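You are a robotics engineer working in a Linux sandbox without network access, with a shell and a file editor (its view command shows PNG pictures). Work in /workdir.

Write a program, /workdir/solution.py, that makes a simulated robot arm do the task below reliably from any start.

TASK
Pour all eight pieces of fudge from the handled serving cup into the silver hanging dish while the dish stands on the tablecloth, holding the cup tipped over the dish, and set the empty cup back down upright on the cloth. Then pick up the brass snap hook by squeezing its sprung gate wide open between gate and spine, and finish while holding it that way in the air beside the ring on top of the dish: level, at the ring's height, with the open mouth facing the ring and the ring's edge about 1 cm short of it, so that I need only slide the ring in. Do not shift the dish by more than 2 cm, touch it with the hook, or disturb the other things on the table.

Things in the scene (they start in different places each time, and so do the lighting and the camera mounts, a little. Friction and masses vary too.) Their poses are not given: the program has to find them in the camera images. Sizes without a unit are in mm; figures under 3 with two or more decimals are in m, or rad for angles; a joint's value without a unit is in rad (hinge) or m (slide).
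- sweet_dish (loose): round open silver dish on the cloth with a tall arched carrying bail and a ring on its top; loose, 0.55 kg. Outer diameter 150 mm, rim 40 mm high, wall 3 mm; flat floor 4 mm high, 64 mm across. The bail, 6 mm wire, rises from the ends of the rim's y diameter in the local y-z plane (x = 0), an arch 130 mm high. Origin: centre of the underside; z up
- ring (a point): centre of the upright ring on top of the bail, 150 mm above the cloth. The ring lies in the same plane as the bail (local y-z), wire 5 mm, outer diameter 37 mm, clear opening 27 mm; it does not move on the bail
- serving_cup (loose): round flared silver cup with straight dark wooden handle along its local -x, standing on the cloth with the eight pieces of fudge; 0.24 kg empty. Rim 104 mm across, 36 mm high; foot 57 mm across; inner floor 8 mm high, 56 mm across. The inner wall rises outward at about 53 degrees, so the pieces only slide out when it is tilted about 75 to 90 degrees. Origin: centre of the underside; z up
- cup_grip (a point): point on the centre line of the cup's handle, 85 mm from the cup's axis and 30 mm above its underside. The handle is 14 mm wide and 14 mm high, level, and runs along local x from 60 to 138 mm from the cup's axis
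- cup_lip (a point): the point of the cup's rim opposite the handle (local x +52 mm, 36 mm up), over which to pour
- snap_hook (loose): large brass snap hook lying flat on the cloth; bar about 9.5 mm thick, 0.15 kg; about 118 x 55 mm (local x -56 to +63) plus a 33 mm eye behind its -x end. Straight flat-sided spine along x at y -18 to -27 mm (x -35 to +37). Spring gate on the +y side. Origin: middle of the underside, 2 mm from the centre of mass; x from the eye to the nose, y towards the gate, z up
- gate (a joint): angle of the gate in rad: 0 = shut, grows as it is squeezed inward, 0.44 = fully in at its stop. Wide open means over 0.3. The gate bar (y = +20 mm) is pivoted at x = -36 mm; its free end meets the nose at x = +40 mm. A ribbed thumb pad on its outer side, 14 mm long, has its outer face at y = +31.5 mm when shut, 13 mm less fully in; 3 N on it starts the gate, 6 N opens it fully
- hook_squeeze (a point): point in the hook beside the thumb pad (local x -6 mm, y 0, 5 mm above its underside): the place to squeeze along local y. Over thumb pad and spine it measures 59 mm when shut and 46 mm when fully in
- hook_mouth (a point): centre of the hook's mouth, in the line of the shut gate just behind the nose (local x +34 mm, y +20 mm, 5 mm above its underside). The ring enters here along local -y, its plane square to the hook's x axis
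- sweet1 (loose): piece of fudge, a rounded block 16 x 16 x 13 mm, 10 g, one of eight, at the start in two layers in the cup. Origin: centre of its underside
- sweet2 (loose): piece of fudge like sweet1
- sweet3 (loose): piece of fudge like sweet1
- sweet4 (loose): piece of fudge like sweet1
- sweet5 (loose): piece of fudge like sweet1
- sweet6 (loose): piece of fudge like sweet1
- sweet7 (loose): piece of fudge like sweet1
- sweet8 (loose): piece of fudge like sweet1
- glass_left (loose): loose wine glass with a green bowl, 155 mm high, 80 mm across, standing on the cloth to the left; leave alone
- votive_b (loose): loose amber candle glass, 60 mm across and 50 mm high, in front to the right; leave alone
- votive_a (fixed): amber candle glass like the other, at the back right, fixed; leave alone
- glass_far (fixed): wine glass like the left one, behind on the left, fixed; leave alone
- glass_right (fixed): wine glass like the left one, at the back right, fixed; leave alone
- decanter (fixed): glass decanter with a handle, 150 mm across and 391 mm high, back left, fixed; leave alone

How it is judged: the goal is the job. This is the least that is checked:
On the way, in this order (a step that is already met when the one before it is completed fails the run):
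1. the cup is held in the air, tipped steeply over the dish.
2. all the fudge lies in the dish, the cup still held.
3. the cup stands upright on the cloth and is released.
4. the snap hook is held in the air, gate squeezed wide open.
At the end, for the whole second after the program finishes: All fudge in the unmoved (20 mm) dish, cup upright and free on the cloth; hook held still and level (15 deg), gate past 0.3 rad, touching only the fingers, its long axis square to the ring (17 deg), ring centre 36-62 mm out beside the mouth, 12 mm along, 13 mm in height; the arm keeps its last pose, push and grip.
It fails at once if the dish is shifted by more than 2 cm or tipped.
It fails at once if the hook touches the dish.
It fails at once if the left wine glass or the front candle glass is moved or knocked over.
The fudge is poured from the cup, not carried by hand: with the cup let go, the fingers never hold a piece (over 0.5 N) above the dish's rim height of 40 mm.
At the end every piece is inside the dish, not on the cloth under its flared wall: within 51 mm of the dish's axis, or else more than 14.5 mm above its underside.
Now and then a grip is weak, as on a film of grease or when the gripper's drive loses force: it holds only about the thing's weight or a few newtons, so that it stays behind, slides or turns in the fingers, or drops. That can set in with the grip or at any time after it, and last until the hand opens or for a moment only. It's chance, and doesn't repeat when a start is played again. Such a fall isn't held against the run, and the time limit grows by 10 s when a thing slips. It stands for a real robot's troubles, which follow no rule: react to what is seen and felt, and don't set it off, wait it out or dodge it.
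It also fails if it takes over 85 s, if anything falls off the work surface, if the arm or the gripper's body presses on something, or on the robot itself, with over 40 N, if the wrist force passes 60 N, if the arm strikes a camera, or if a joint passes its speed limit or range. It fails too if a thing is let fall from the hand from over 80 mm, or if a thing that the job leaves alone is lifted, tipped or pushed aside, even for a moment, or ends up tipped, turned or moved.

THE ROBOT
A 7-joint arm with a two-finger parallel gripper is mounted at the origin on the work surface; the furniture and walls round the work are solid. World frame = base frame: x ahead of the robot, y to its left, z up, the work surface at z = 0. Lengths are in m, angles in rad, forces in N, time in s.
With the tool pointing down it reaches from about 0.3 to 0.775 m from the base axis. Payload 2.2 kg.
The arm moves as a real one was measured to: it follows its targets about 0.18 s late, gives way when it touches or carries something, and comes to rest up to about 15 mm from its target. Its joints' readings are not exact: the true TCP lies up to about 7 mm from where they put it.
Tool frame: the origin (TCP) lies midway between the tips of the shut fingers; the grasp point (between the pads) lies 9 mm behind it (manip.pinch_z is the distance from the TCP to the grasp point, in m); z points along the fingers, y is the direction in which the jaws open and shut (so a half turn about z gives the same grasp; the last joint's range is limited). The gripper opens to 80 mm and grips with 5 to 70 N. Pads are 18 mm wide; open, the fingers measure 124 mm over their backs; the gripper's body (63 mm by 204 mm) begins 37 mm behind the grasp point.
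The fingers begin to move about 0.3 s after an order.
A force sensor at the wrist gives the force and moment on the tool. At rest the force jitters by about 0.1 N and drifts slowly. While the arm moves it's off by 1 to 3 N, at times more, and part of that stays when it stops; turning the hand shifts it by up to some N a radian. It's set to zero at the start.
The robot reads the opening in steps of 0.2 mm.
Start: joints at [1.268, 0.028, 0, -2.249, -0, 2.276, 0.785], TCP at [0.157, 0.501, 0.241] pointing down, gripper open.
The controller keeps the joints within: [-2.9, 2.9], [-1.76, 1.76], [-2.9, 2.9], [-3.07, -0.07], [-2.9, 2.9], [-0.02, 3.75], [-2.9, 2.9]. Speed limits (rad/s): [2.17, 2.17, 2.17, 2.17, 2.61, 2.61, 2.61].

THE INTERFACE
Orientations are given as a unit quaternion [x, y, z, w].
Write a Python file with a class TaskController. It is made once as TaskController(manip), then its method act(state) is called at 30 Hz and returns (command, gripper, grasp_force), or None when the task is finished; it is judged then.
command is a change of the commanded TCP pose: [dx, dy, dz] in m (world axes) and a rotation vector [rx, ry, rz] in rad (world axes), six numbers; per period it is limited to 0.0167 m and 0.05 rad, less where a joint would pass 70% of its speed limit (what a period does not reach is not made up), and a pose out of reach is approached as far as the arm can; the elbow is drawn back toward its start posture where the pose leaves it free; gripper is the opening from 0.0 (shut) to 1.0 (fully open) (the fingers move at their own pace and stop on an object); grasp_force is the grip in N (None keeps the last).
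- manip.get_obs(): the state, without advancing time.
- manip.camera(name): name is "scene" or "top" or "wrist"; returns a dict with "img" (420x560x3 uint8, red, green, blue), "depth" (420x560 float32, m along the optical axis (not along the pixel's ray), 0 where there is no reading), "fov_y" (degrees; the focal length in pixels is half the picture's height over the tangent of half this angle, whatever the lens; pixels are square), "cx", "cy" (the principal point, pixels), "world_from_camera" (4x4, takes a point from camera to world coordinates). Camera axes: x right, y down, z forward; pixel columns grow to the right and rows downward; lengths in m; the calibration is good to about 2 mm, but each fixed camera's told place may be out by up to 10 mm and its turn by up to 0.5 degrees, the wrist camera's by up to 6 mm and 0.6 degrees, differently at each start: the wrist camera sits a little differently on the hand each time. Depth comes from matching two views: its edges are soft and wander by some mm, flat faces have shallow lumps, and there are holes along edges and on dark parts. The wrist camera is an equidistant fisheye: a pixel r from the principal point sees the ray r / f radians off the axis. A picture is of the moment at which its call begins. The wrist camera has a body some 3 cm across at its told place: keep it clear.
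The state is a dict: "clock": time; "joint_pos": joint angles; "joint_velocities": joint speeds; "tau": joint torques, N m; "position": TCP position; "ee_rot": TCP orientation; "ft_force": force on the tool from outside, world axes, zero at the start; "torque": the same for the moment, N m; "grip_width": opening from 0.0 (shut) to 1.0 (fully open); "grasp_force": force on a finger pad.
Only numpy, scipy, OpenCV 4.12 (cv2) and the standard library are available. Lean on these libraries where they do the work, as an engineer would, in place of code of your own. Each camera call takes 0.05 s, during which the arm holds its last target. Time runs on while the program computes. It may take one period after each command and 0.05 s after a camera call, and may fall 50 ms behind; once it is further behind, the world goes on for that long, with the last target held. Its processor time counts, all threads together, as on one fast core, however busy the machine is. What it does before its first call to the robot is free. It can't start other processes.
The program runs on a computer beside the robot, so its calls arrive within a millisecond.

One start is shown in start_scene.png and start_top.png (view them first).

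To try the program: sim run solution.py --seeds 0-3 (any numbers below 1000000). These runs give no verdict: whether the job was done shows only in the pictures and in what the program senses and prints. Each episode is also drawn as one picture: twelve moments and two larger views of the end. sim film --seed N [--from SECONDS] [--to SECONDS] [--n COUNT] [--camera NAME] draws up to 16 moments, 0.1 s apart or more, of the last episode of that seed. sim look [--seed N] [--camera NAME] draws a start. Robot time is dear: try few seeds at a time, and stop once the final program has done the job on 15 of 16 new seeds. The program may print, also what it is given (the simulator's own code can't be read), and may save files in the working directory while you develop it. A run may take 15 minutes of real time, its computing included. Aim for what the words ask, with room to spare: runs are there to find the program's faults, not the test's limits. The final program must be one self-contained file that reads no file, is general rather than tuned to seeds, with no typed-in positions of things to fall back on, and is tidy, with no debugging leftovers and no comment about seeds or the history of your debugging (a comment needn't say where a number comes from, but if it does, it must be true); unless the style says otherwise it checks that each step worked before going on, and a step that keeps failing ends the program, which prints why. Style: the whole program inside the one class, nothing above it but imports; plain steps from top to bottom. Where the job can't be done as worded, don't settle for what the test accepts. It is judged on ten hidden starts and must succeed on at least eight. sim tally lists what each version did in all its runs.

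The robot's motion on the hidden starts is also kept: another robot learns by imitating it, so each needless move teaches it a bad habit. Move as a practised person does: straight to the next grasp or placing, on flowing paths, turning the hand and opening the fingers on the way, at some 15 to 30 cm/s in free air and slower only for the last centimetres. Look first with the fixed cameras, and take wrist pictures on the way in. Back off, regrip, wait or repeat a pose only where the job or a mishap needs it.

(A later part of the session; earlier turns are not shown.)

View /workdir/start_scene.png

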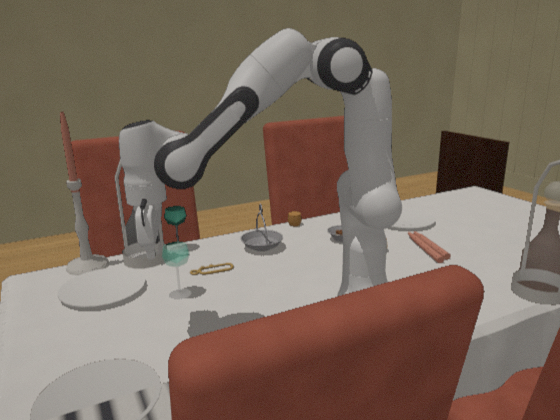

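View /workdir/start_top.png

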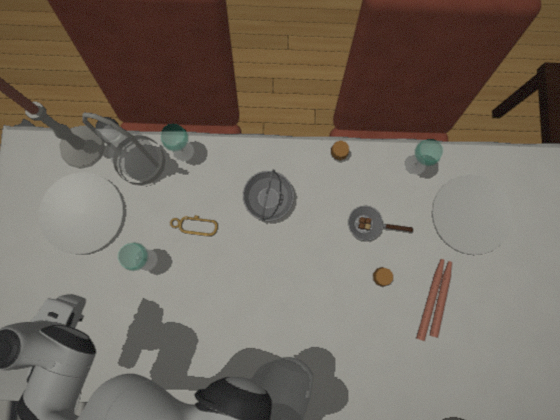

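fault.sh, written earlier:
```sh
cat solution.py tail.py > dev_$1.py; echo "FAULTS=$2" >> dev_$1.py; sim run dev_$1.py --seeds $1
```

```bash
cd /workdir && wc solution.py && cat -n solution.py | sed -n 1,420p
```

```bash
cd /workdir && cat -n solution.py | sed -n '421,$p'
```

```bash
cd /workdir && cat tail.py ov.py fault.sh ed.py; sim tally
```

```text
  831  4515 42266 solution.py
     1	import cv2
     2	import numpy as np
     3	from scipy.interpolate import PchipInterpolator
     4	from scipy.ndimage import map_coordinates
     5	from scipy.optimize import least_squares
     6	from scipy.spatial import cKDTree
     7	from scipy.spatial.distance import cdist
     8	from scipy.spatial.transform import Rotation
     9	
    10	
    11	class TaskController:
    12	    """Pours the fudge into the dish, then offers the opened snap hook to the dish's ring.
    13	
    14	    Poses are 4x4 matrices in the robot's frame, with the cloth at z = 0. The steps are
    15	    generators that yield one command per period; those that can fail return whether they worked.
    16	    """
    17	
    18	    TRIES = 4
    19	
    20	    # Shapes, in mm: (radius, height) of the inner surfaces, (x, y) of the hook's centre line.
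    21	    DISH_PROFILE = [(0, 4), (32.5, 4), (60, 20), (73, 41), (75, 42)]
    22	    CUP_PROFILE = [(0, 8), (28, 8), (50, 37), (51.5, 38.5)]
    23	    HOOK_BODY = [(-36, 20), (-46, 16), (-50, 8.5), (-51.3, 0), (-50.4, -10.5), (-44.5, -18.5),
    24	                 (-35, -22.5), (38, -22.5), (49.5, -19), (56, -11), (57.8, 0), (57, 10),
    25	                 (50.5, 17.5), (42, 20)]
    26	    CUP_LIP = np.array([0.052, 0, 0.036])
    27	    RING = np.array([0, 0, 0.150])
    28	    RING_IN_HOOK = np.array([0.034, 0.0583, 0.005])    # the ring's centre at the end: beside the mouth
    29	
    30	    # The pour: the cup's tilt in degrees, its lip's distance before the dish's axis, the lip's height, speed.
    31	    POUR = [(10, 0.090, 0.078, 0.15), (36, 0.045, 0.068, 0.12), (58, 0.040, 0.055, 0.10),
    32	            (78, 0.042, 0.049, 0.08), (97, 0.049, 0.049, 0.08)]
    33	    STEEPER = [(112, 0.058, 0.060, 0.06)]
    34	
    35	    FULL_OPENING, CUP_OPENING = 0.080, 0.027
    36	    CUP_FORCE, HOOK_FORCE = 70, 30
    37	    CUP_HELD, HOOK_HELD = (0.010, 0.020), (0.042, 0.049)    # finger gaps of a good grip
    38	
    39	    ON_CLOTH, ANY_POSE = [0, 1, 5], [0, 1, 2, 3, 4, 5]      # what a fit may change
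    40	    CELL = 0.004                                            # of the maps seen from above
    41	    DOWN = Rotation.from_euler("ZX", [90, 180], degrees=True)
    42	
    43	    def __init__(self, manip):
    44	        self.manip = manip
    45	        self.state = None
    46	        self.rays = {}
    47	        self.cloth_tilt, self.cloth_height = np.eye(3), 0.0
    48	        self.opening, self.force = self.FULL_OPENING, self.CUP_FORCE
    49	        self.fudge_in_cup, self.tipped = True, False
    50	        self.build_models()
    51	        self.steps = self.job()
    52	
    53	    def act(self, state):
    54	        self.state = state
    55	        try:
    56	            return next(self.steps, None)
    57	        except RuntimeError as why:
    58	            print(f"Stopped at {state['clock']:.1f} s: {why}.")
    59	            return None
    60	
    61	    # ---------------------------------------------------------------- the job
    62	
    63	    def job(self):
    64	        self.survey()
    65	        yield from self.cross_to_cup()
    66	
    67	        for attempt in range(self.TRIES):
    68	            if attempt:
    69	                yield from self.return_to_cup()
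    70	            if not (yield from self.grip_cup()):
    71	                continue
    72	            if self.fudge_in_cup:
    73	                yield from self.pour()
    74	            if (yield from self.set_cup_down()) and not self.fudge_in_cup:
    75	                break
    76	        else:
    77	            raise RuntimeError("the cup could not be " + ("emptied" if self.fudge_in_cup else "stood on the cloth"))
    78	
    79	        yield from self.cross_to_hook()
    80	        for attempt in range(self.TRIES):
    81	            if attempt:
    82	                yield from self.return_to_hook()
    83	            if not (yield from self.grip_hook()):
    84	                continue
    85	            if (yield from self.offer_hook()):
    86	                return
    87	            yield from self.set_hook_down()
    88	        raise RuntimeError("the hook could not be held open beside the ring")
    89	
    90	    def survey(self):
    91	        """Find the wrist camera's true place on the hand, and everything on the table from above."""
    92	        self.calibrate_wrist_camera()
    93	        self.look("top")
    94	        self.dish = self.need(self.find_dish(), "the dish")
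    95	        self.cup = self.need(self.find_cup(), "the cup")
    96	        self.hook = self.need(self.find_hook(), "the hook")
    97	        tall = self.points[self.points[:, 2] > 0.033]
    98	        self.obstacles = tall[self.cup_model["gap"](self.local(tall, self.cup)) > 0.018]
    99	        self.take_control()
   100	
   101	    # ---------------------------------------------------------------- the cup
   102	
   103	    def cross_to_cup(self):
   104	        """Swing over to the cup, with wrist pictures of the dish and of the cup on the way."""
   105	        self.choose_cup_grasp()
   106	        self.route(lambda: [
   107	            (self.pointing_down(self.dish[:3, 3] + (-0.11, 0.08, 0.22)), 0.22),
   108	            (self.shifted(self.backed_off(self.cup @ self.grasp, 0.14), 0.05 * self.cup[:3, 0]), 0.24),
   109	            *self.down_to_cup()])
   110	        yield from self.travel(until=1.3)
   111	        self.look("wrist")
   112	        seen = self.need(self.find_dish(near=self.dish), "the dish")
   113	        top_camera_error = seen[:3, 3] - self.dish[:3, 3]
   114	        self.dish = seen
   115	        self.cup = self.shifted(self.cup, top_camera_error)
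   116	        self.hook = self.shifted(self.hook, top_camera_error)
   117	        self.obstacles += top_camera_error
   118	        self.opening = self.CUP_OPENING
   119	        yield from self.travel(until=2.6)
   120	        self.look("wrist")
   121	        self.cup = self.need(self.refine(self.cup_model, self.cup, self.ON_CLOTH), "the cup")
   122	        self.cup_place = self.cup
   123	
   124	    def down_to_cup(self):
   125	        return [(self.backed_off(self.cup @ self.grasp, 0.03), 0.17), (self.cup @ self.grasp, 0.055)]
   126	
   127	    def choose_cup_grasp(self):
   128	        """The hand leans back, to pass over the ring in the pour, and sideways if a glass is in the way."""
   129	        grasps = [self.pose((-along, 0, 0.031), roll=np.radians(-sideways))
   130	                  @ self.pose(pitch=np.radians(-25), roll=np.pi) @ self.pose((0, 0, self.manip.pinch_z))
   131	                  for sideways in (0, 10, 19) for along in (0.095, 0.105, 0.088)]
   132	        self.grasp = grasps[self.roomiest([self.cup @ grasp for grasp in grasps], self.hand(self.CUP_OPENING), 0.009)]
   133	
   134	    def grip_cup(self):
   135	        self.cup_stands = False
   136	        if not (yield from self.grip(self.CUP_FORCE, self.CUP_HELD)):
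   137	            return self.mishap("the fingers missed the cup's handle")
   138	        self.held = np.linalg.inv(self.grasp)
   139	        return True
   140	
   141	    def pour(self):
   142	        """Carry the cup to the dish and tip it; more steeply if an earlier pour left something in it."""
   143	        stages = self.POUR + (self.STEEPER if self.tipped else [])
   144	        lifted = self.backed_off(self.tool(), 0.022 if self.clear_of_dish(self.cup) else 0.06)
   145	        self.route(lambda: [(lifted, 0.06)] + self.carrying(self.pouring(stages)))
   146	        if not (yield from self.travel(until=2, watch=self.cup_is_firm)):
   147	            return self.mishap("the cup slipped on the way to the dish")
   148	        # Over the dish the fudge is already sliding, so a cup that turns in the fingers is followed.
   149	        if not (yield from self.travel(watch=self.cup_is_held)):
   150	            return self.mishap("the cup fell during the pour")
   151	        yield from self.settle(0.004, timeout=0.35)
   152	        self.tipped = True
   153	        return True
   154	
   155	    def pouring(self, stages):
   156	        """Cup poses for stages of the pour. The cup comes in from its place and squares up to the bail."""
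   157	        x, y, _ = -self.local(self.cup_place[:3, 3], self.dish)
   158	        droop = np.arcsin(-(self.grasp @ self.held)[2, 0])
   159	        return [(self.dish @ self.pose(yaw=np.arctan2(y, x) * np.interp(tilt, (0, 70), (0.65, 0)))
   160	                 @ self.pose((-before, -0.006, height), pitch=max(np.radians(tilt), droop))
   161	                 @ self.pose(-self.CUP_LIP), speed) for tilt, before, height, speed in stages]
   162	
   163	    def set_cup_down(self):
   164	        """Right the cup, put it back and let go. True if it then stands on the cloth."""
   165	        if self.in_hand:
   166	            cup = self.tool() @ self.held
   167	            places = [self.cup_place @ self.pose((0, aside, 0)) for aside in (0, 0.03, 0.06)]
   168	            if self.clear_of_dish(cup):
   169	                way_back, places = [], [self.flattened(cup)] + places
   170	            else:
   171	                way_back = [(*stage[:3], 0.11 if stage[0] > 70 else 0.14) for stage in self.POUR[::-1]
   172	                            if stage[0] < max(self.tilt(cup) - 10, 20)]
   173	            probes = np.vstack([self.cup_model["outline"], self.placed(self.hand(self.CUP_OPENING), self.setting_grasp())])
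   174	            self.cup_place = places[self.roomiest(places, probes, 0.018)]
   175	            self.route(lambda: self.carrying(self.pouring(way_back))
   176	                       + self.down_to_cloth(self.cup_place, self.cup_model))
   177	            if (yield from self.travel(until=len(way_back) + 1, watch=self.cup_is_held)):
   178	                yield from self.touch_down()
   179	        self.cup = self.cup_place if self.in_hand else self.seen_from @ self.held
   180	        yield from self.release(self.CUP_OPENING)
   181	
   182	        self.look("wrist")
   183	        cup = self.refine(self.cup_model, self.cup, self.ANY_POSE, share=0.45)
   184	        self.cup_stands = cup is not None and self.tilt(cup) < 5 and cup[2, 3] < 0.004 and self.clear_of_dish(cup)
   185	        if not self.cup_stands:
   186	            return self.mishap("the cup is not seen standing on the cloth")
   187	        self.cup = cup
   188	        self.check_for_fudge()
   189	        return True
   190	
   191	    def check_for_fudge(self):
   192	        x, y, z = self.local(self.points[self.warm], self.cup).T
   193	        self.fudge_in_cup = np.count_nonzero((np.hypot(x, y) < 0.04) & (z > 0.015) & (z < 0.045)) > 25
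   194	
   195	    def return_to_cup(self):
   196	        """After a mishap: start for the cup's handle, rising first for a view if the cup may be anywhere."""
   197	        yield from self.release(self.CUP_OPENING)
   198	        start = self.tool()
   199	        if self.cup_stands:
   200	            self.choose_cup_grasp()
   201	            change = np.linalg.inv(start) @ self.cup @ self.grasp
   202	            if np.linalg.norm(change[:3, 3]) < 0.02 and self.turn(change) < 15:
   203	                self.route(lambda: self.down_to_cup()[1:])
   204	                return
   205	        view = self.flattened(self.cup)
   206	        height = 0.13 if self.clear_of_dish(view) else 0.2
   207	        self.route(lambda: [(self.backed_off(start, 0.035), 0.1),
   208	                            (self.shifted(view @ self.grasp, (0, 0, height) - 0.02 * view[:3, 0]), 0.2)])
   209	        yield from self.travel()
   210	        self.look("wrist")
   211	        self.cup = self.need(self.find_fallen_cup(), "the cup")
   212	        if self.tilt(self.cup) > 75:
   213	            raise RuntimeError("the cup has overturned")
   214	        self.check_for_fudge()
   215	        self.choose_cup_grasp()
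   216	        self.route(self.down_to_cup)
   217	
   218	    def cup_is_held(self):
   219	        if self.width() < self.CUP_HELD[0] - 0.004:
   220	            self.in_hand = False
   221	        elif self.time > self.seen_at + 0.4:
   222	            self.see_held_cup()
   223	        return self.in_hand
   224	
   225	    def cup_is_firm(self):
   226	        return self.cup_is_held() and not self.slipped() and self.state["grasp_force"] > 0.25 * self.CUP_FORCE
   227	
   228	    def see_held_cup(self):
   229	        self.look("wrist", level=False)
   230	        self.in_hand = self.see_held(self.cup_model, self.points, 0.4)
   231	        return self.in_hand
   232	
   233	    def clear_of_dish(self, cup):
   234	        return np.linalg.norm(cup[:2, 3] - self.dish[:2, 3]) > 0.135
   235	
   236	    # ---------------------------------------------------------------- the hook
   237	
   238	    def cross_to_hook(self):
   239	        """Swing over to the hook, checking the dish and the cloth round it on the way."""
   240	        self.choose_hook_grasp()
   241	        start = self.tool()
   242	        self.route(lambda: [
   243	            (self.backed_off(start, 0.04), 0.11),
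   244	            (self.pointing_down(self.dish[:3, 3] + (-0.07, -0.05, 0.22)), 0.25),
   245	            (self.shifted(self.hook @ self.grasp, 2 * self.way + (0, 0, 0.14)), 0.25),
   246	            *self.down_to_hook()])
   247	        yield from self.travel(until=1.4)
   248	        self.opening = self.FULL_OPENING
   249	        yield from self.travel(until=2.3)
   250	        self.look("wrist")
   251	        self.check_dish()
   252	        yield from self.travel(until=3.9)
   253	        self.look("wrist")
   254	        self.hook = self.need(self.refine(self.hook_model, self.hook, self.ON_CLOTH), "the hook")
   255	
   256	    def check_dish(self):
   257	        dish = self.need(self.refine(self.dish_model, self.dish, self.ON_CLOTH), "the dish")
   258	        if np.linalg.norm(dish[:3, 3] - self.dish[:3, 3]) > 0.02:
   259	            raise RuntimeError("the dish has been shifted")
   260	        self.dish = dish
   261	        self.obstacles = np.vstack([self.obstacles, self.placed(self.dish_model["marks"], dish)])
   262	        for blob in self.blobs(self.around(self.points[self.warm], dish, 0.22)):
   263	            centre, top = blob[:, :2].mean(axis=0), np.percentile(blob[:, 2], 90)
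   264	            if (0.0115 < top < 0.019 and len(blob) > 30 and np.ptp(blob[:, :2], axis=0).max() < 0.045
   265	                    and np.linalg.norm(centre - dish[:2, 3]) > 0.075):
   266	                raise RuntimeError("fudge has spilled on the cloth, and it may not be carried by hand")
   267	
   268	    def down_to_hook(self):
   269	        grasp = self.hook @ self.grasp
   270	        return [(self.shifted(grasp, self.way + (0, 0, 0.06)), 0.2),
   271	                (self.shifted(grasp, (0, 0, 0.015)), 0.11), (grasp, 0.04)]
   272	
   273	    def choose_hook_grasp(self):
   274	        """The grasp, and the sideways part of the way in and out, that keep the hand clear of things."""
   275	        hand = self.hand(self.FULL_OPENING)
   276	        grasps = [self.pose((-0.0075, side, 0.011 + 0.005 * abs(lean)), np.pi, lean, np.pi)
   277	                  @ self.pose((0, 0, self.manip.pinch_z))
   278	                  for lean in (0, -0.2, 0.2, 0.45) for side in (0.002, -0.003)]
   279	        self.grasp = grasps[self.roomiest([self.hook @ grasp for grasp in grasps], hand, 0.01)]
   280	        ways = [self.hook[:3, :3] @ (along, side, 0) for along in (0.03, 0, -0.03) for side in (0, -0.025, 0.025)]
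   281	        passing = [self.shifted(self.hook @ self.grasp, way) for way in ways]
   282	        self.way = ways[self.roomiest(passing, hand, 0.022)]
   283	
   284	    def grip_hook(self):
   285	        if not (yield from self.grip(self.HOOK_FORCE, self.HOOK_HELD)):
   286	            return self.mishap("the fingers did not squeeze the gate open")
   287	        # As the gate goes in, the hook moves across until its spine lies on the finger pad.
   288	        self.grasp[1, 3] = -0.027 + self.width() / 2
   289	        self.held = np.linalg.inv(self.grasp)
   290	        return True
   291	
   292	    def offer_hook(self):
   293	        """Carry the hook up beside the ring, and trim its pose on pictures showing both."""
   294	        lift = self.tool()
   295	        rise = 0.06 if np.linalg.norm(self.hook[:2, 3] - self.dish[:2, 3]) > 0.16 else 0.14
   296	        self.route(lambda: [
   297	            (self.shifted(lift, 0.35 * self.way + (0, 0, 0.015)), 0.06),
   298	            (self.shifted(lift, 1.2 * self.way + (0, 0, rise)), 0.16),
   299	            *self.carrying([(self.beside_ring() @ self.pose((-0.055, -0.006, -0.002)), 0.2),
   300	                            (self.beside_ring(), 0.08)])])
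   301	        if not (yield from self.travel(until=3.3, watch=self.hook_is_firm)) or not self.see_hook_and_ring():
   302	            return self.mishap("the hook slipped on the way to the ring")
   303	        for sideways in np.linspace(0.001, 0.002, 5):
   304	            if not (yield from self.come_to_rest()) or not self.see_hook_and_ring():
   305	                return self.mishap("the hook slipped beside the ring")
   306	            askew = self.turn(np.linalg.inv(self.beside_ring()) @ self.seen_from @ self.held)
   307	            if (self.ring_miss(self.seen_from) < (0.005, sideways, 0.005)).all() and askew < 4:
   308	                return True
   309	        return self.mishap("the hook does not come to rest beside the ring")
   310	
   311	    def beside_ring(self):
   312	        return self.dish @ self.pose(self.RING, np.pi) @ self.pose(-self.RING_IN_HOOK)
   313	
   314	    def ring_miss(self, tool):
   315	        """How far the ring is from its place beside the mouth: along the hook, sideways, in height."""
   316	        return np.abs(self.local(self.dish[:3, 3] + self.RING, tool @ self.held) - self.RING_IN_HOOK)
   317	
   318	    def come_to_rest(self):
   319	        """Reach the route's end and stop there. False if the gate closes."""
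   320	        if not (yield from self.travel(watch=self.gate_is_open)):
   321	            return False
   322	        deadline, quiet = self.time + 1.5, 0
   323	        while quiet < 3 and self.time < deadline and self.gate_is_open():
   324	            before = self.tool()
   325	            there = (self.ring_miss(before) < (0.004, 0.0007, 0.004)).all()
   326	            yield self.advance(trim=not there)
   327	            quiet = quiet + 1 if there and np.linalg.norm((self.tool() - before)[:3, 3]) < 0.00008 else 0
   328	        return self.gate_is_open()
   329	
   330	    def set_hook_down(self):
   331	        """After a slip: lay the hook back where it came from, if it is still in the fingers, and let go."""
   332	        if self.width() > 0.03:
   333	            start, lying = self.tool(), self.hook @ self.grasp
   334	            clear = self.shifted(lying, 2 * self.way + (0, 0, start[2, 3] - lying[2, 3]))
   335	            self.route(lambda: [(clear, 0.2)] * bool(start[2, 3] > 0.1)
   336	                       + self.down_to_cloth(self.hook, self.hook_model))
   337	            yield from self.travel(until=len(self.times) - 2, watch=lambda: self.width() > 0.03)
   338	        if self.width() > 0.03:
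   339	            yield from self.touch_down()
   340	        yield from self.release(self.FULL_OPENING)
   341	
   342	    def return_to_hook(self):
   343	        """After a mishap: rise for a view of the hook, wherever it lies, and start down to it."""
   344	        yield from self.release(self.FULL_OPENING)
   345	        start = self.tool()
   346	        view = self.pointing_down((start[:3, 3] + self.hook[:3, 3] + 2 * self.way) / 2 * (1, 1, 0) + (0, 0, 0.19))
   347	        self.route(lambda: [(self.shifted(start, 0.35 * self.way + (0, 0, 0.02)), 0.08), (view, 0.2)])
   348	        yield from self.travel()
   349	        self.look("wrist")
   350	        self.hook = self.need(self.find_hook(), "the hook, lying flat,")
   351	        self.choose_hook_grasp()
   352	        self.route(self.down_to_hook)
   353	        yield from self.travel(until=1)
   354	        self.look("wrist")
   355	        self.hook = self.need(self.refine(self.hook_model, self.hook, self.ON_CLOTH), "the hook")
   356	        on_thumb_pad = np.abs(self.local(self.points[self.warm], self.hook) - (-0.007, 0.029, 0.005))
   357	        if np.count_nonzero((on_thumb_pad < (0.008, 0.003, 0.008)).all(axis=1)) < 8:
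   358	            raise RuntimeError("the hook has landed upside down")
   359	
   360	    def gate_is_open(self):
   361	        return self.HOOK_HELD[0] < self.width() < self.HOOK_HELD[1]
   362	
   363	    def hook_is_firm(self):
   364	        if self.gate_is_open() and self.time > self.seen_at + 0.5:
   365	            self.look("wrist", level=False)
   366	            return self.see_held(self.open_hook_model, self.points[self.warm], 0.35) and not self.slipped()
   367	        return self.gate_is_open()
   368	
   369	    def see_hook_and_ring(self):
   370	        self.look("wrist")
   371	        dish = self.refine(self.dish_model, self.dish, self.ON_CLOTH, share=0.25)
   372	        if dish is not None:
   373	            self.dish = dish
   374	        return self.see_held(self.open_hook_model, self.points[self.warm], 0.35) and not self.slipped()
   375	
   376	    # ---------------------------------------------------------------- gripping and carrying
   377	
   378	    def grip(self, force, good_gap):
   379	        """Finish the route and close the fingers. True if they stop at the gap of a good grip."""
   380	        if not (yield from self.travel(watch=self.unhindered(10))):
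   381	            return False
   382	        yield from self.settle(0.003)
   383	        self.opening, self.force = 0.0, force
   384	        deadline, gaps = self.time + 1.5, []
   385	        while self.time < deadline:
   386	            yield self.advance(trim=self.state["grasp_force"] < 1)
   387	            gaps.append(self.width())
   388	            if gaps[-1] < good_gap[1] and len(gaps) > 3 and np.ptp(gaps[-3:]) < 0.0005:
   389	                break
   390	        self.in_hand, self.seen_at = True, self.time
   391	        return good_gap[0] < self.width() < good_gap[1]
   392	
   393	    def release(self, opening):
   394	        self.opening = opening
   395	        deadline = self.time + 1.2
   396	        while self.time < deadline and self.width() < opening - 0.005:
   397	            yield self.advance(trim=False)
   398	
   399	    def carrying(self, keys):
   400	        """Turn poses of the thing in the hand into poses of the tool."""
   401	        return [(pose @ np.linalg.inv(self.held), speed) for pose, speed in keys]
   402	
   403	    def down_to_cloth(self, place, model):
   404	        """Keys for putting the held thing at a place; one that hangs askew comes in higher."""
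   405	        tool = place @ self.setting_grasp()
   406	        thing = tool @ self.held
   407	        lowest = (model["outline"] @ thing[2, :3] + thing[2, 3]).min()
   408	        return [(self.shifted(tool, (0, 0, 0.018 - min(lowest, 0))), 0.16),
   409	                (self.shifted(tool, (0, 0, -0.0015)), 0.045)]
   410	
   411	    def touch_down(self):
   412	        if (yield from self.travel(watch=self.unhindered(7))):
   413	            yield from self.settle(0.003, timeout=0.25)
   414	        else:
   415	            here = self.tool()
   416	            self.route(lambda: [(here, 0.1)])
   417	
   418	    def unhindered(self, limit):
   419	        """A watch that fails when something pushes the tool up harder than it does now."""
   420	        before = self.state["ft_force"][2]
```

```text
   421	        return lambda: self.state["ft_force"][2] - before < limit
   422	
   423	    def slipped(self):
   424	        """Whether the held thing has slid, or its long axis has turned, since it was gripped."""
   425	        slide = np.linalg.norm(np.linalg.inv(self.held)[:3, 3] - self.grasp[:3, 3])
   426	        return slide > 0.009 or (self.grasp @ self.held)[0, 0] < np.cos(np.radians(10))
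   427	
   428	    def setting_grasp(self):
   429	        """The tool's pose on the held thing when that is set down; the cloth rights one that slipped."""
   430	        return self.grasp if self.slipped() else np.linalg.inv(self.held)
   431	
   432	    def mishap(self, what):
   433	        print(f"At {self.state['clock']:.1f} s {what}.")
   434	        return False
   435	
   436	    def hand(self, opening):
   437	        """Points on the hand's body, its fingers' backs and its camera, in the tool frame."""
   438	        body = [(x, y, z) for x in (-0.018, 0, 0.018) for y in np.linspace(-0.103, 0.103, 11)
   439	                for z in (-0.062, -0.085, -0.108)]
   440	        fingers = [(x, side * (opening / 2 + thickness), z) for x in (-0.01, 0.01) for side in (-1, 1)
   441	                   for thickness, z in ((0.013, 0), (0.021, -0.035))]
   442	        return np.array(body + fingers + [self.mount[:3, 3]])
   443	
   444	    def roomiest(self, poses, probes, enough):
   445	        """Index of the first pose that leaves its probe points enough room, else of the least cramped."""
   446	        shortfalls = []
   447	        for pose in poses:
   448	            nearby, placed = self.around(self.obstacles, pose, 0.25), self.placed(probes, pose)
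   449	            in_the_way = nearby[:, 2] > placed[:, 2:] - 0.012
   450	            room = cdist(placed[:, :2], nearby[:, :2]).min(axis=1, where=in_the_way, initial=enough)
   451	            shortfalls.append(np.sum((enough - room) ** 2))
   452	            if shortfalls[-1] == 0:
   453	                break
   454	        return int(np.argmin(shortfalls))
   455	
   456	    # ---------------------------------------------------------------- moving
   457	
   458	    def take_control(self):
   459	        self.aim = self.vector(self.tool())
   460	        self.sent = self.aim.copy()
   461	        self.lagged = np.tile(self.aim, (3, 1))
   462	        self.error, self.push = np.zeros(6), np.zeros(6)
   463	        self.time = self.manip.get_obs()["clock"]
   464	
   465	    def route(self, keys):
   466	        """Start a smooth path. keys() lists (tool pose, speed); it is asked again as things are seen."""
   467	        self.keys = keys
   468	        poses, speeds = zip(*keys())
   469	        self.knots = np.array([self.aim] + [self.vector(pose) for pose in poses])
   470	        hops = np.diff(self.knots, axis=0)
   471	        lengths = np.maximum(np.linalg.norm(hops[:, :3], axis=1), 0.15 * np.linalg.norm(hops[:, 3:], axis=1))
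   472	        self.times = np.r_[0, np.cumsum(np.maximum(lengths / speeds, 0.15))]
   473	        self.elapsed = 0.0
   474	
   475	    def travel(self, until=np.inf, watch=lambda: True):
   476	        """Follow the route up to a key (counted from 1, fractions allowed). False if the watch fails."""
   477	        while self.elapsed < np.interp(until, np.arange(len(self.times)), self.times):
   478	            yield self.advance()
   479	            if not watch():
   480	                return False
   481	        return True
   482	
   483	    def settle(self, tolerance, timeout=1.2):
   484	        deadline = self.time + timeout
   485	        while self.time < deadline and np.linalg.norm(self.tool()[:3, 3] - self.keys()[-1][0][:3, 3]) > tolerance:
   486	            yield self.advance()
   487	
   488	    def advance(self, trim=True):
   489	        """One period along the route, with PID feedback against the arm's friction and sag."""
   490	        now = self.manip.get_obs()["clock"]
   491	        dt, self.time = np.clip(now - self.time, 1 / 30, 0.12), now
   492	
   493	        # The arm is compared with where its normal lag would have put it by now.
   494	        expected = self.aim
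   495	        for stage in self.lagged:
   496	            stage += (expected - stage) * (1 - np.exp(-dt / 0.075))
   497	            expected = stage
   498	        error = expected - self.vector(self.tool())
   499	        rate, self.error = (error - self.error) / dt, error
   500	        if trim and np.linalg.norm(self.state["ft_force"]) < 15:
   501	            self.push += 3.5 * error * dt
   502	        feedback = self.push + 0.4 * error + np.repeat([0.04, 0], 3) * rate
   503	
   504	        self.elapsed += dt
   505	        self.knots[1:] += 0.25 * ([self.vector(pose) for pose, _ in self.keys()] - self.knots[1:])
   506	        # Repeating the end knots makes the path start and stop at rest.
   507	        path = PchipInterpolator(np.r_[-1, self.times, self.times[-1] + 1],
   508	                                 np.vstack([self.knots[0], self.knots, self.knots[-1]]))
   509	        self.aim = self.aim + self.limited(path(min(self.elapsed, self.times[-1])) - self.aim, 0.85)
   510	
   511	        before = self.sent
   512	        self.sent = before + self.limited(self.aim + feedback - before, 0.98)
   513	        turn = Rotation.from_rotvec(self.sent[3:]) * Rotation.from_rotvec(before[3:]).inv()
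   514	        return np.r_[self.sent[:3] - before[:3], turn.as_rotvec()], self.opening / self.FULL_OPENING, self.force
   515	
   516	    @staticmethod
   517	    def limited(step, share):
   518	        """The step, cut down to a share of what one period allows."""
   519	        size = max(np.linalg.norm(step[:3]) / 0.0167, np.linalg.norm(step[3:]) / 0.05)
   520	        return step * share / max(size, share)
   521	
   522	    def tool(self):
   523	        """The tool's pose now, corrected by how the wrist camera last saw the cloth."""
   524	        state = self.manip.get_obs()
   525	        pose = self.pose(state["position"] - np.array([0, 0, self.cloth_height]))
   526	        pose[:3, :3] = self.cloth_tilt @ Rotation.from_quat(state["ee_rot"]).as_matrix()
   527	        return pose
   528	
   529	    def width(self):
   530	        return self.state["grip_width"] * self.FULL_OPENING
   531	
   532	    # ---------------------------------------------------------------- taking pictures
   533	
   534	    def calibrate_wrist_camera(self):
   535	        """Place the camera on the hand by the faces of the open finger pads."""
   536	        tool = self.tool()
   537	        shot = self.manip.camera("wrist")
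   538	        self.mount = np.linalg.inv(tool) @ shot["world_from_camera"]
   539	        points = self.unproject("wrist", shot, self.mount, 1)[0]
   540	        points = points[(np.abs(points) < (0.02, 0.06, 0.035)).all(axis=1)]
   541	
   542	        def face(values):
   543	            counts, edges = np.histogram(values, np.arange(-0.06, 0.06, 0.0005))
   544	            peak = edges[np.argmax(np.convolve(counts, np.ones(3), "same"))]
   545	            return np.median(values[np.abs(values - peak) < 0.0015])
   546	
   547	        pad_top = face(points[:, 2])
   548	        pads = points[points[:, 2] > pad_top + 0.002]
   549	        pad_side = face(pads[:, 0])
   550	        inner = pads[pads[:, 0] < pad_side - 0.002, 1]
   551	        middle = (face(inner[inner > 0]) + face(inner[inner < 0])) / 2
   552	        self.mount[:3, 3] += (0.0088 - pad_side, -middle, -2 * self.manip.pinch_z - pad_top)
   553	        self.level(*self.unproject("wrist", shot, tool @ self.mount, 2), tool[:3, 3], True)
   554	
   555	    def look(self, name, level=True):
   556	        """Keep the points within the arm's reach, and which are warm in colour (brass, fudge, wood)."""
   557	        tool = self.tool()
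   558	        shot = self.manip.camera(name)
   559	        by_wrist = name == "wrist"
   560	        camera = tool @ self.mount if by_wrist else shot["world_from_camera"]
   561	        points, colours = self.unproject(name, shot, camera, 2 if by_wrist else 1)
   562	        radius = np.hypot(points[:, 0], points[:, 1])
   563	        keep = (radius > 0.25) & (radius < 0.8) & (points[:, 0] > 0) & (points[:, 2] > -0.03)
   564	        points, colours, correction = points[keep], colours[keep], np.eye(4)
   565	        if level:
   566	            pivot = tool[:3, 3] if by_wrist else points.mean(axis=0) * (1, 1, 0)
   567	            correction = self.level(points, colours, pivot, by_wrist)
   568	        red, blue = colours[:, 0] / self.white[0], colours[:, 2] / self.white[2]
   569	        self.points = self.placed(points, correction)
   570	        self.warm = red - blue > 0.14 * (red + blue + 0.05)
   571	        self.seen_from, self.seen_at = correction @ tool, self.state["clock"]
   572	
   573	    def unproject(self, name, shot, camera, stride):
   574	        """Points and colours of the pixels that have a sound depth."""
   575	        if name not in self.rays:
   576	            focal = shot["depth"].shape[0] / 2 / np.tan(np.radians(shot["fov_y"]) / 2)
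   577	            rows, columns = np.indices(shot["depth"].shape)
   578	            slope = np.dstack([columns - shot["cx"], rows - shot["cy"]]) / focal
   579	            if name == "wrist":
   580	                angle = np.linalg.norm(slope, axis=2, keepdims=True) + 1e-9
   581	                slope *= np.tan(angle) / angle
   582	            self.rays[name] = np.dstack([slope, np.ones_like(rows)])
   583	        depth = shot["depth"][::stride, ::stride]
   584	        smooth = cv2.medianBlur(shot["depth"], 3)[::stride, ::stride]
   585	        valid = (depth > 0) & (np.abs(depth - smooth) < 0.02 * depth)
   586	        points = self.rays[name][::stride, ::stride][valid] * smooth[valid, None]
   587	        return self.placed(points, camera), shot["img"][::stride, ::stride][valid]
   588	
   589	    def level(self, points, colours, pivot, by_wrist):
   590	        """The turn about the pivot and the lift that bring the cloth to z = 0. Notes its colour too."""
   591	        low = np.flatnonzero(np.abs(points[:, 2]) < 0.025)[::15]
   592	        if len(low) < 100:
   593	            return np.eye(4)
   594	        heights = points[low, 2]
   595	        design = np.c_[points[low, :2] - pivot[:2], np.ones(len(low))]
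   596	        misfit = np.abs(heights - np.median(heights))
   597	        for _ in range(5):
   598	            cloth = misfit <= 2 * np.median(misfit)
   599	            plane = np.linalg.lstsq(design[cloth], heights[cloth], rcond=None)[0]
   600	            misfit = np.abs(heights - design @ plane)
   601	        self.white = np.median(colours[low[cloth]], axis=0)
   602	        correction = self.pose(pivot - (0, 0, plane[2]), pitch=plane[0], roll=-plane[1]) @ self.pose(-pivot)
   603	        if by_wrist:
   604	            self.cloth_tilt = correction[:3, :3] @ self.cloth_tilt
   605	            self.cloth_height += plane[2]
   606	        return correction
   607	
   608	    # ---------------------------------------------------------------- finding things in the last picture
   609	
   610	    @staticmethod
   611	    def need(pose, what):
   612	        if pose is None:
   613	            raise RuntimeError(f"{what} is not to be seen")
   614	        return pose
   615	
   616	    def find_dish(self, near=None):
   617	        """The dish's pose, its x axis pointing to the robot's left, away from the cup."""
   618	        guess = self.find_bowl(near, self.DISH_PROFILE, 1j * np.linspace(-0.06, 0.06, 30), 0.17)
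   619	        if near is not None:
   620	            guess[:3, :3] = near[:3, :3]
   621	        elif guess[1, 0] < 0:
   622	            guess = guess @ self.pose(yaw=np.pi)
   623	        return self.refine(self.dish_model, guess, self.ON_CLOTH, share=0.22 if near is None else 0.5)
   624	
   625	    def find_cup(self, near=None):
   626	        guess = self.find_bowl(near, self.CUP_PROFILE, -np.linspace(0.062, 0.132, 20), 0.037)
   627	        return self.refine(self.cup_model, guess, self.ON_CLOTH, share=0.55 if near is None else 0.85)
   628	
   629	    def find_bowl(self, near, profile, spokes, spoke_height):
   630	        """Rough pose of a round vessel: its place by its profile, its heading by its bail or handle."""
   631	        heights, origin, _ = self.height_map(self.around(self.points[self.points[:, 2] < 0.18], near, 0.25))
   632	        radii, levels = np.array(profile).T / 1000
   633	        half = int((radii[-1] + 0.014) / self.CELL)
   634	        radius = np.hypot(*np.mgrid[-half:half + 1, -half:half + 1]) * self.CELL
   635	        template = np.interp(radius, np.r_[radii, radii[-1] + 0.006], np.r_[levels, 0]).astype(np.float32)
   636	        mask = ((radius > 0.026) & (radius < half * self.CELL)).astype(np.float32)
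   637	        misfit = cv2.matchTemplate(np.minimum(heights, 0.045), template, cv2.TM_SQDIFF, mask=mask)
   638	        centre = np.array(np.unravel_index(np.argmin(misfit), misfit.shape)) + half
   639	        yaws = np.radians(np.arange(0, 360, 2))
   640	        offsets = spokes[:, None] * np.exp(1j * yaws) / self.CELL
   641	        along = map_coordinates(heights, [centre[0] + offsets.real, centre[1] + offsets.imag], order=1)
   642	        yaw = yaws[np.argmin(np.abs(along - spoke_height).mean(axis=0))]
   643	        return self.pose(np.r_[origin + centre * self.CELL, 0], yaw)
   644	
   645	    def find_fallen_cup(self):
   646	        """The cup standing on the cloth, or else leaning anywhere, in the dish for instance."""
   647	        standing = self.find_cup(near=self.cup)
   648	        if standing is not None:
   649	            return standing
   650	        points = self.around(self.points[(self.points[:, 2] > 0.008) & (self.points[:, 2] < 0.17)], self.cup, 0.2)
   651	        points = points[self.dish_model["gap"](self.local(points, self.dish)) > 0.005]
   652	        blob = max(self.blobs(points), key=len, default=None)
   653	        if blob is None:
   654	            return None
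   655	        bowl = np.median(blob, axis=0)
   656	        reach = np.linalg.norm(blob - bowl, axis=1)
   657	        x, y, z = bowl - np.median(blob[reach > np.percentile(reach, 95)], axis=0)
   658	        guesses = [self.pose(bowl, np.arctan2(y, x), np.arctan2(-z, np.hypot(x, y)) - 0.1, roll)
   659	                   @ self.pose((0.008, 0, -0.022)) for roll in (0, -0.5, 0.5)]
   660	        pose, share = max((self.fit(blob, self.cup_model, guess, self.ANY_POSE) for guess in guesses),
   661	                          key=lambda found: found[1])
   662	        return pose if share > 0.5 else None
   663	
   664	    def find_hook(self):
   665	        best, best_share = None, 0.7
   666	        for blob in self.blobs(self.points[self.warm & (self.points[:, 2] < 0.02)]):
   667	            blob[:, 2] = 0.009    # from afar, depth is too rough for so thin a thing
   668	            centre = blob[:, :2].mean(axis=0)
   669	            axes = np.linalg.svd(blob[:, :2] - centre, full_matrices=False)[2]
   670	            length, width = np.ptp(blob[:, :2] @ axes.T, axis=0)
   671	            if 0.11 < length < 0.17 and 0.045 < width < 0.075:
   672	                for axis in (axes[0], -axes[0]):
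   673	                    guess = self.pose(np.r_[centre + 0.011 * axis, 0], np.arctan2(axis[1], axis[0]))
   674	                    pose, share = self.fit(blob, self.hook_model, guess, self.ON_CLOTH)
   675	                    if share > best_share:
   676	                        best, best_share = pose, share
   677	        return best
   678	
   679	    def refine(self, model, guess, free, share=0.55):
   680	        """The pose of a thing that lies near the guess, or None if too little of it is seen there."""
   681	        usable = self.warm if model is self.hook_model else self.points[:, 2] > 0.018
   682	        pose, seen = self.fit(self.points[usable], model, guess, free)
   683	        return pose if seen > share else None
   684	
   685	    def see_held(self, model, points, share):
   686	        """Update how the thing lies in the hand, allowing for a swing about the jaws' axis."""
   687	        pinch = self.pose((0, 0, -self.manip.pinch_z))
   688	        for swing in np.radians([0, -18, -36, -55, 18]):
   689	            guess = self.seen_from @ pinch @ self.pose(pitch=swing) @ np.linalg.inv(pinch) @ self.held
   690	            pose, seen = self.fit(points, model, guess, self.ANY_POSE)
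   691	            if seen > share:
   692	                self.held = np.linalg.inv(self.seen_from) @ pose
   693	                return True
   694	        return False
   695	
   696	    def fit(self, points, model, pose, free):
   697	        """Fit a model to the points near it. Returns its pose and the share of its marks that are seen."""
   698	        points = self.around(points, pose, 0.16)
   699	        sample = points[::1 + len(points) // 3000]
   700	        scale = np.eye(6)[free] * np.repeat([0.001, 0.02], 3)
   701	
   702	        def moved(x):
   703	            step = (x - 1) @ scale
   704	            change = self.pose(step[:3])
   705	            change[:3, :3] = cv2.Rodrigues(step[3:])[0]
   706	            return change
   707	
   708	        for reach in (0.016, 0.005):
   709	            near = self.local(sample, pose)
   710	            near = near[model["gap"](near) < reach]
   711	            if len(near) < 30:
   712	                return pose, 0.0
   713	            near = near[::1 + len(near) // 400]
   714	            found = least_squares(lambda x: model["gap"](self.local(near, moved(x))), np.ones(len(free)),
   715	                                  loss="cauchy", f_scale=reach / 4, diff_step=0.05, gtol=None,
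   716	                                  ftol=1e-3, max_nfev=8)
   717	            pose = pose @ moved(found.x)
   718	        distances = cKDTree(self.local(points[::1 + len(points) // 8000], pose),
   719	                            balanced_tree=False).query(model["marks"])[0]
   720	        return pose, np.mean(distances < 0.005)
   721	
   722	    def height_map(self, points):
   723	        """The highest point in each cell seen from above, the place of cell (0, 0), the points' cells."""
   724	        origin = points[:, :2].min(axis=0, initial=1) - 25 * self.CELL
   725	        cells = np.rint((points[:, :2] - origin) / self.CELL).astype(int)
   726	        heights = np.zeros(cells.max(axis=0, initial=25) + 26, np.float32)
   727	        np.maximum.at(heights, tuple(cells.T), points[:, 2].astype(np.float32))
   728	        return heights, origin, tuple(cells.T)
   729	
   730	    def blobs(self, points):
   731	        """The points, split into the patches that they form seen from above."""
   732	        covered, _, cells = self.height_map(np.c_[points[:, :2], np.ones(len(points))])
   733	        labels = cv2.connectedComponents(cv2.dilate(covered.astype(np.uint8), np.ones((2, 2))))[1][cells]
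   734	        return [points[labels == k] for k in np.flatnonzero(np.bincount(labels) > 15)]
   735	
   736	    # ---------------------------------------------------------------- models and geometry
   737	
   738	    def build_models(self):
   739	        """Each model has, in the thing's own frame: "gap", the distance of points from its surface;
   740	        "marks", points on its upper side; and, if it is carried, "outline", its outermost points."""
   741	        def wires(*parts):
   742	            lines = []
   743	            for corners, radius in parts:
   744	                corners = np.array(corners, float)
   745	                run = np.r_[0, np.cumsum(np.linalg.norm(np.diff(corners, axis=0), axis=1))]
   746	                steps = np.arange(0, run[-1], 0.4)
   747	                line = np.array([np.interp(steps, run, column) for column in corners.T]).T
   748	                lines.append(np.c_[line, np.full(len(steps), radius)] / 1000)
   749	            lines = np.vstack(lines)
   750	            tree, radii = cKDTree(lines[:, :-1]), np.r_[lines[:, -1], 0]
   751	
   752	            def gap(points):
   753	                distance, index = tree.query(points, distance_upper_bound=0.03)
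   754	                return np.minimum(distance, 0.03) - radii[index]
   755	            tops = lines[:, :-1].copy()
   756	            tops[:, -1] += lines[:, -1]
   757	            return {"gap": gap, "marks": tops[::20]}
   758	
   759	        def circle(radius, height, count=41):
   760	            angles = np.linspace(0, 2 * np.pi, count)
   761	            return np.c_[radius * np.cos(angles), radius * np.sin(angles), np.full(count, height)]
   762	
   763	        def vessel(profile, mark, *fittings):
   764	            wall, fittings = wires((profile, 0))["gap"], wires(*fittings)
   765	            return {"gap": lambda p: np.minimum(wall(np.c_[np.hypot(p[:, 0], p[:, 1]), p[:, 2]]), fittings["gap"](p)),
   766	                    "marks": np.vstack([circle(*mark, 25) / 1000, fittings["marks"]])}
   767	
   768	        def hook(gate_angle):
   769	            swing = cv2.Rodrigues(np.array([0, 0, -gate_angle]))[0][:2, :2]
   770	            parts = [(self.HOOK_BODY, 4.75), (circle(12.3, 0)[:, :2] + (-68, 0), 3.5),
   771	                     ([(0, 0), (76, 0)] @ swing.T + (-36, 20), 3.5),
   772	                     ([(26, 7), (32, 7)] @ swing.T + (-36, 20), 4.5)]
   773	            model = wires(*[(np.c_[line, np.full(len(line), 4.75)], radius) for line, radius in parts])
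   774	            return {**model, "outline": model["marks"] * (1, 1, 0)}
   775	
   776	        upright = circle(1, 0)[:, [2, 0, 1]]
   777	        bail = np.vstack([(0, 73, 40), 73 * upright[:21] + (0, 0, 57), (0, -73, 40)])
   778	        self.dish_model = vessel(self.DISH_PROFILE, (68, 33), (bail, 3), (16 * upright + (0, 0, 150), 2.5))
   779	        self.cup_model = vessel(self.CUP_PROFILE, (45, 30.5), ([(-60, 0, 30), (-135, 0, 30)], 7.3))
   780	        self.cup_model["outline"] = np.vstack([circle(28.5, 0, 13), circle(52, 33, 13),
   781	                                               (-100, -30, 23), (-100, 30, 23), (-138, 0, 23)]) / 1000
   782	        self.hook_model, self.open_hook_model = hook(0.0), hook(0.44)
   783	
   784	    @staticmethod
   785	    def pose(position=(0, 0, 0), yaw=0.0, pitch=0.0, roll=0.0):
   786	        pose = np.eye(4)
   787	        pose[:3, 3] = position
   788	        if yaw or pitch or roll:
   789	            pose[:3, :3] = Rotation.from_euler("ZYX", [yaw, pitch, roll]).as_matrix()
   790	        return pose
   791	
   792	    def pointing_down(self, position):
   793	        return self.pose(position, np.pi / 2, 0, np.pi)
   794	
   795	    def shifted(self, pose, offset):
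   796	        return self.pose(offset) @ pose
   797	
   798	    def backed_off(self, tool, distance):
   799	        """The tool pose raised in the plane of the finger pads."""
   800	        up = (0, 0, 1) - tool[2, 1] * tool[:3, 1]
   801	        return self.shifted(tool, distance * up / np.linalg.norm(up))
   802	
   803	    def flattened(self, pose):
   804	        """The pose standing on the cloth below, with the same heading."""
   805	        return self.pose((pose[0, 3], pose[1, 3], 0), np.arctan2(-pose[0, 1], pose[1, 1]))
   806	
   807	    def vector(self, pose):
   808	        """A tool pose as position and rotation vector away from pointing down."""
   809	        return np.r_[pose[:3, 3], (Rotation.from_matrix(pose[:3, :3]) * self.DOWN.inv()).as_rotvec()]
   810	
   811	    @staticmethod
   812	    def tilt(pose):
   813	        return np.degrees(np.arccos(np.clip(pose[2, 2], -1, 1)))
   814	
   815	    @staticmethod
   816	    def turn(pose):
   817	        return np.degrees(Rotation.from_matrix(pose[:3, :3]).magnitude())
   818	
   819	    @staticmethod
   820	    def placed(points, pose):
   821	        return points @ pose[:3, :3].T + pose[:3, 3]
   822	
   823	    @staticmethod
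   824	    def local(points, pose):
   825	        return (points - pose[:3, 3]) @ pose[:3, :3]
   826	
   827	    @staticmethod
   828	    def around(points, pose, radius):
   829	        if pose is None:
   830	            return points
   831	        return points[np.hypot(points[:, 0] - pose[0, 3], points[:, 1] - pose[1, 3]) < radius]
```

```text


import pickle, time as _t
_Base = TaskController
class _Manip:
    def __init__(s, m): s.m=m; s.pinch_z=m.pinch_z; s.pics=[]
    def get_obs(s): return s.m.get_obs()
    def camera(s, n):
        st=s.m.get_obs(); c=s.m.camera(n); s.pics.append((n,st,c)); return c
def _d(P): return None if P is None else (P[:3,3]*1000).round(1).tolist()+np.degrees(Rotation.from_matrix(P[:3,:3]).as_euler('ZYX')).round(1).tolist()
class TaskController(_Base):
    def __init__(s, m):
        super().__init__(_Manip(m)); s.log=[]; s.notes=[]
    def note(s,*a): s.notes.append('%.2f '%s.state['clock']+' '.join(str(x) for x in a))
    def route(s,*a,**k):
        super().route(*a,**k); s.note('route',s.times.round(2))
    def fit(s,points,model,pose,free):
        r=super().fit(points,model,pose,free)
        s.note('fit',len(free),_d(r[0]),round(r[1],2),_d(np.linalg.inv(r[0])@s.seen_from) if len(free)==6 else '', 'w %.1f'%(s.width()*1000))
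        return r
    def act(s, st):
        try: c=super().act(st)
        except Exception:
            import traceback; print(traceback.format_exc()); c=None
        if c is not None:
            s.log.append((st,s.aim.copy(),s.lagged[2].copy(),s.vector(s.tool()),s.push.copy(),c))
            c=s.meddle(c)
        else:
            try:
                st=s.manip.get_obs(); s.look('wrist'); s.see_hook_and_ring(); H=s.seen_from@s.held
                print('ring in hook',(s.local((s.dish@s.pose(s.RING))[:3,3],H)*1000).round(1),'tilt %.1f w %.1f'%(s.tilt(H),s.width()*1000),'maxerr',(np.abs([(l[2]-l[3])[:3] for l in s.log]).max(0)*1000).round())
            except Exception as e: print('nofinal',e)
            n='data/run_%d.pkl'%(_t.time()*10); print(n)
            pickle.dump((s.manip.pics,s.log,s.notes),open(n,'wb'))
        return c
    def choose_cup_grasp(s):
        super().choose_cup_grasp(); print('cup grasp',_d(s.grasp))
    def pour(s):
        s.t0=getattr(s,'t0',{}); s.t0.setdefault('cup',s.state['clock']); return (yield from super().pour())
    def offer_hook(s):
        s.t0.setdefault('hook',s.state['clock']); return (yield from super().offer_hook())
    def meddle(s,c):
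        for k,(dt,dur,mode) in list(FAULTS.items()):
            t=s.state['clock']-getattr(s,'t0',{}).get(k,1e9)-dt
            if t>0:
                if t>dur or c[1]>0: del FAULTS[k]; s.note('fault over')
                else: return (c[0],0.,5) if mode=='weak' else (c[0],.4 if k=='cup' else .9,c[2])
        return c
FAULTS={}
import sys
from u import *
# dish picture after the pour, and force / clearance summary, for the last N runs
fs=sorted(glob.glob('data/run*'))[-int(sys.argv[1]):];ims=[]
for f in fs:
  pics,log,notes=pickle.load(open(f,'rb'))
  F=np.array([l[0]['ft_force'] for l in log]);t=np.array([l[0]['clock'] for l in log]);k=np.linalg.norm(F,axis=1).argmax()
  dish=[eval(n.split('fit 3 ')[1].split(']')[0]+']') for n in notes if ' fit 3 ' in n and not n.startswith('0.00')]
  D=np.array(dish[0]);D2=[x for x in dish if np.hypot(x[0]-D[0],x[1]-D[1])<30]
  ring=np.r_[D[:2]/1e3,.15];cam=min(np.linalg.norm(l[3][:3]+tool(l[0])[:3,:3]@[.0664,.0142,-.0916]-ring) for l in log)
  print(f,'maxF',F[k].round(1),'t %.1f'%t[k],'cam-ring %.0f'%(cam*1e3),'dish shift',(np.array(D2[1])-D)[[0,1,3]].round(1),'end %.1f'%t[-1])
  c=[p for p in pics if p[0]=='wrist' and p[1]['grip_width']>.6 and p[1]['clock']>8 and p[1]['position'][2]>.17]
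  im=(c[0] if c else pics[-1])[2]['img'][80:380,230:530,::-1];ims.append(cv2.putText(cv2.resize(im,(450,450)),f[-8:-4],(5,20),0,.7,(0,0,255),2))
while len(ims)%4: ims.append(ims[0]*0)
cv2.imwrite('m.png',np.vstack([np.hstack(ims[i:i+4]) for i in range(0,len(ims),4)]))
cat solution.py tail.py > dev_$1.py; echo "FAULTS=$2" >> dev_$1.py; sim run dev_$1.py --seeds $1
s=open('solution.py').read()
def rep(a,b):
    global s
    assert s.count(a)==1,a
    s=s.replace(a,b)
def between(a,b,new):
    global s
    i=s.index(a);j=s.index(b,i);s=s[:i]+new+s[j:]
def save(): open('solution.py','w').write(s)
versions 1-3: 18 runs
version 4, step.py: 1 runs, on seeds 20; peak wrist force 2 N, highest fall 0 mm, largest shift of a thing to be left alone 0 mm
version 5, dev.py: 1 runs, on seeds 1; peak wrist force 5 N, highest fall 34 mm, largest shift of a thing to be left alone 0 mm
version 6, dev.py: 1 runs, on seeds 21; peak wrist force 6 N, highest fall 44 mm, largest shift of a thing to be left alone 0 mm
version 7, dev.py: 4 runs, on seeds 3-6; peak wrist force 5 N, highest fall 56 mm, largest shift of a thing to be left alone 0 mm
version 8, dev_7.py: 1 runs, on seeds 7; peak wrist force 5 N, highest fall 43 mm, largest shift of a thing to be left alone 0 mm
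version 9, dev_8.py: 1 runs, on seeds 8; peak wrist force 17 N, highest fall 81 mm, largest shift of a thing to be left alone 10 mm
version 10, dev_9.py: 1 runs, on seeds 9; peak wrist force 5 N, highest fall 19 mm, largest shift of a thing to be left alone 0 mm
version 11, dev.py: 4 runs, on seeds 9,13,67,120; peak wrist force 4 N, highest fall 43 mm, largest shift of a thing to be left alone 0 mm
version 12, dev.py: 8 runs, on seeds 200-207; peak wrist force 11 N, highest fall 48 mm, largest shift of a thing to be left alone 0 mm
version 13, dev.py: 3 runs, on seeds 47,100,206; peak wrist force 4 N, highest fall 36 mm, largest shift of a thing to be left alone 0 mm
version 14, dev.py: 2 runs, on seeds 47,146; peak wrist force 4 N, highest fall 34 mm, largest shift of a thing to be left alone 0 mm
version 15, dev_8.py: 1 runs, on seeds 8; peak wrist force 8 N, highest fall 81 mm, largest shift of a thing to be left alone 1 mm
The program as it stands hasn't run.
```

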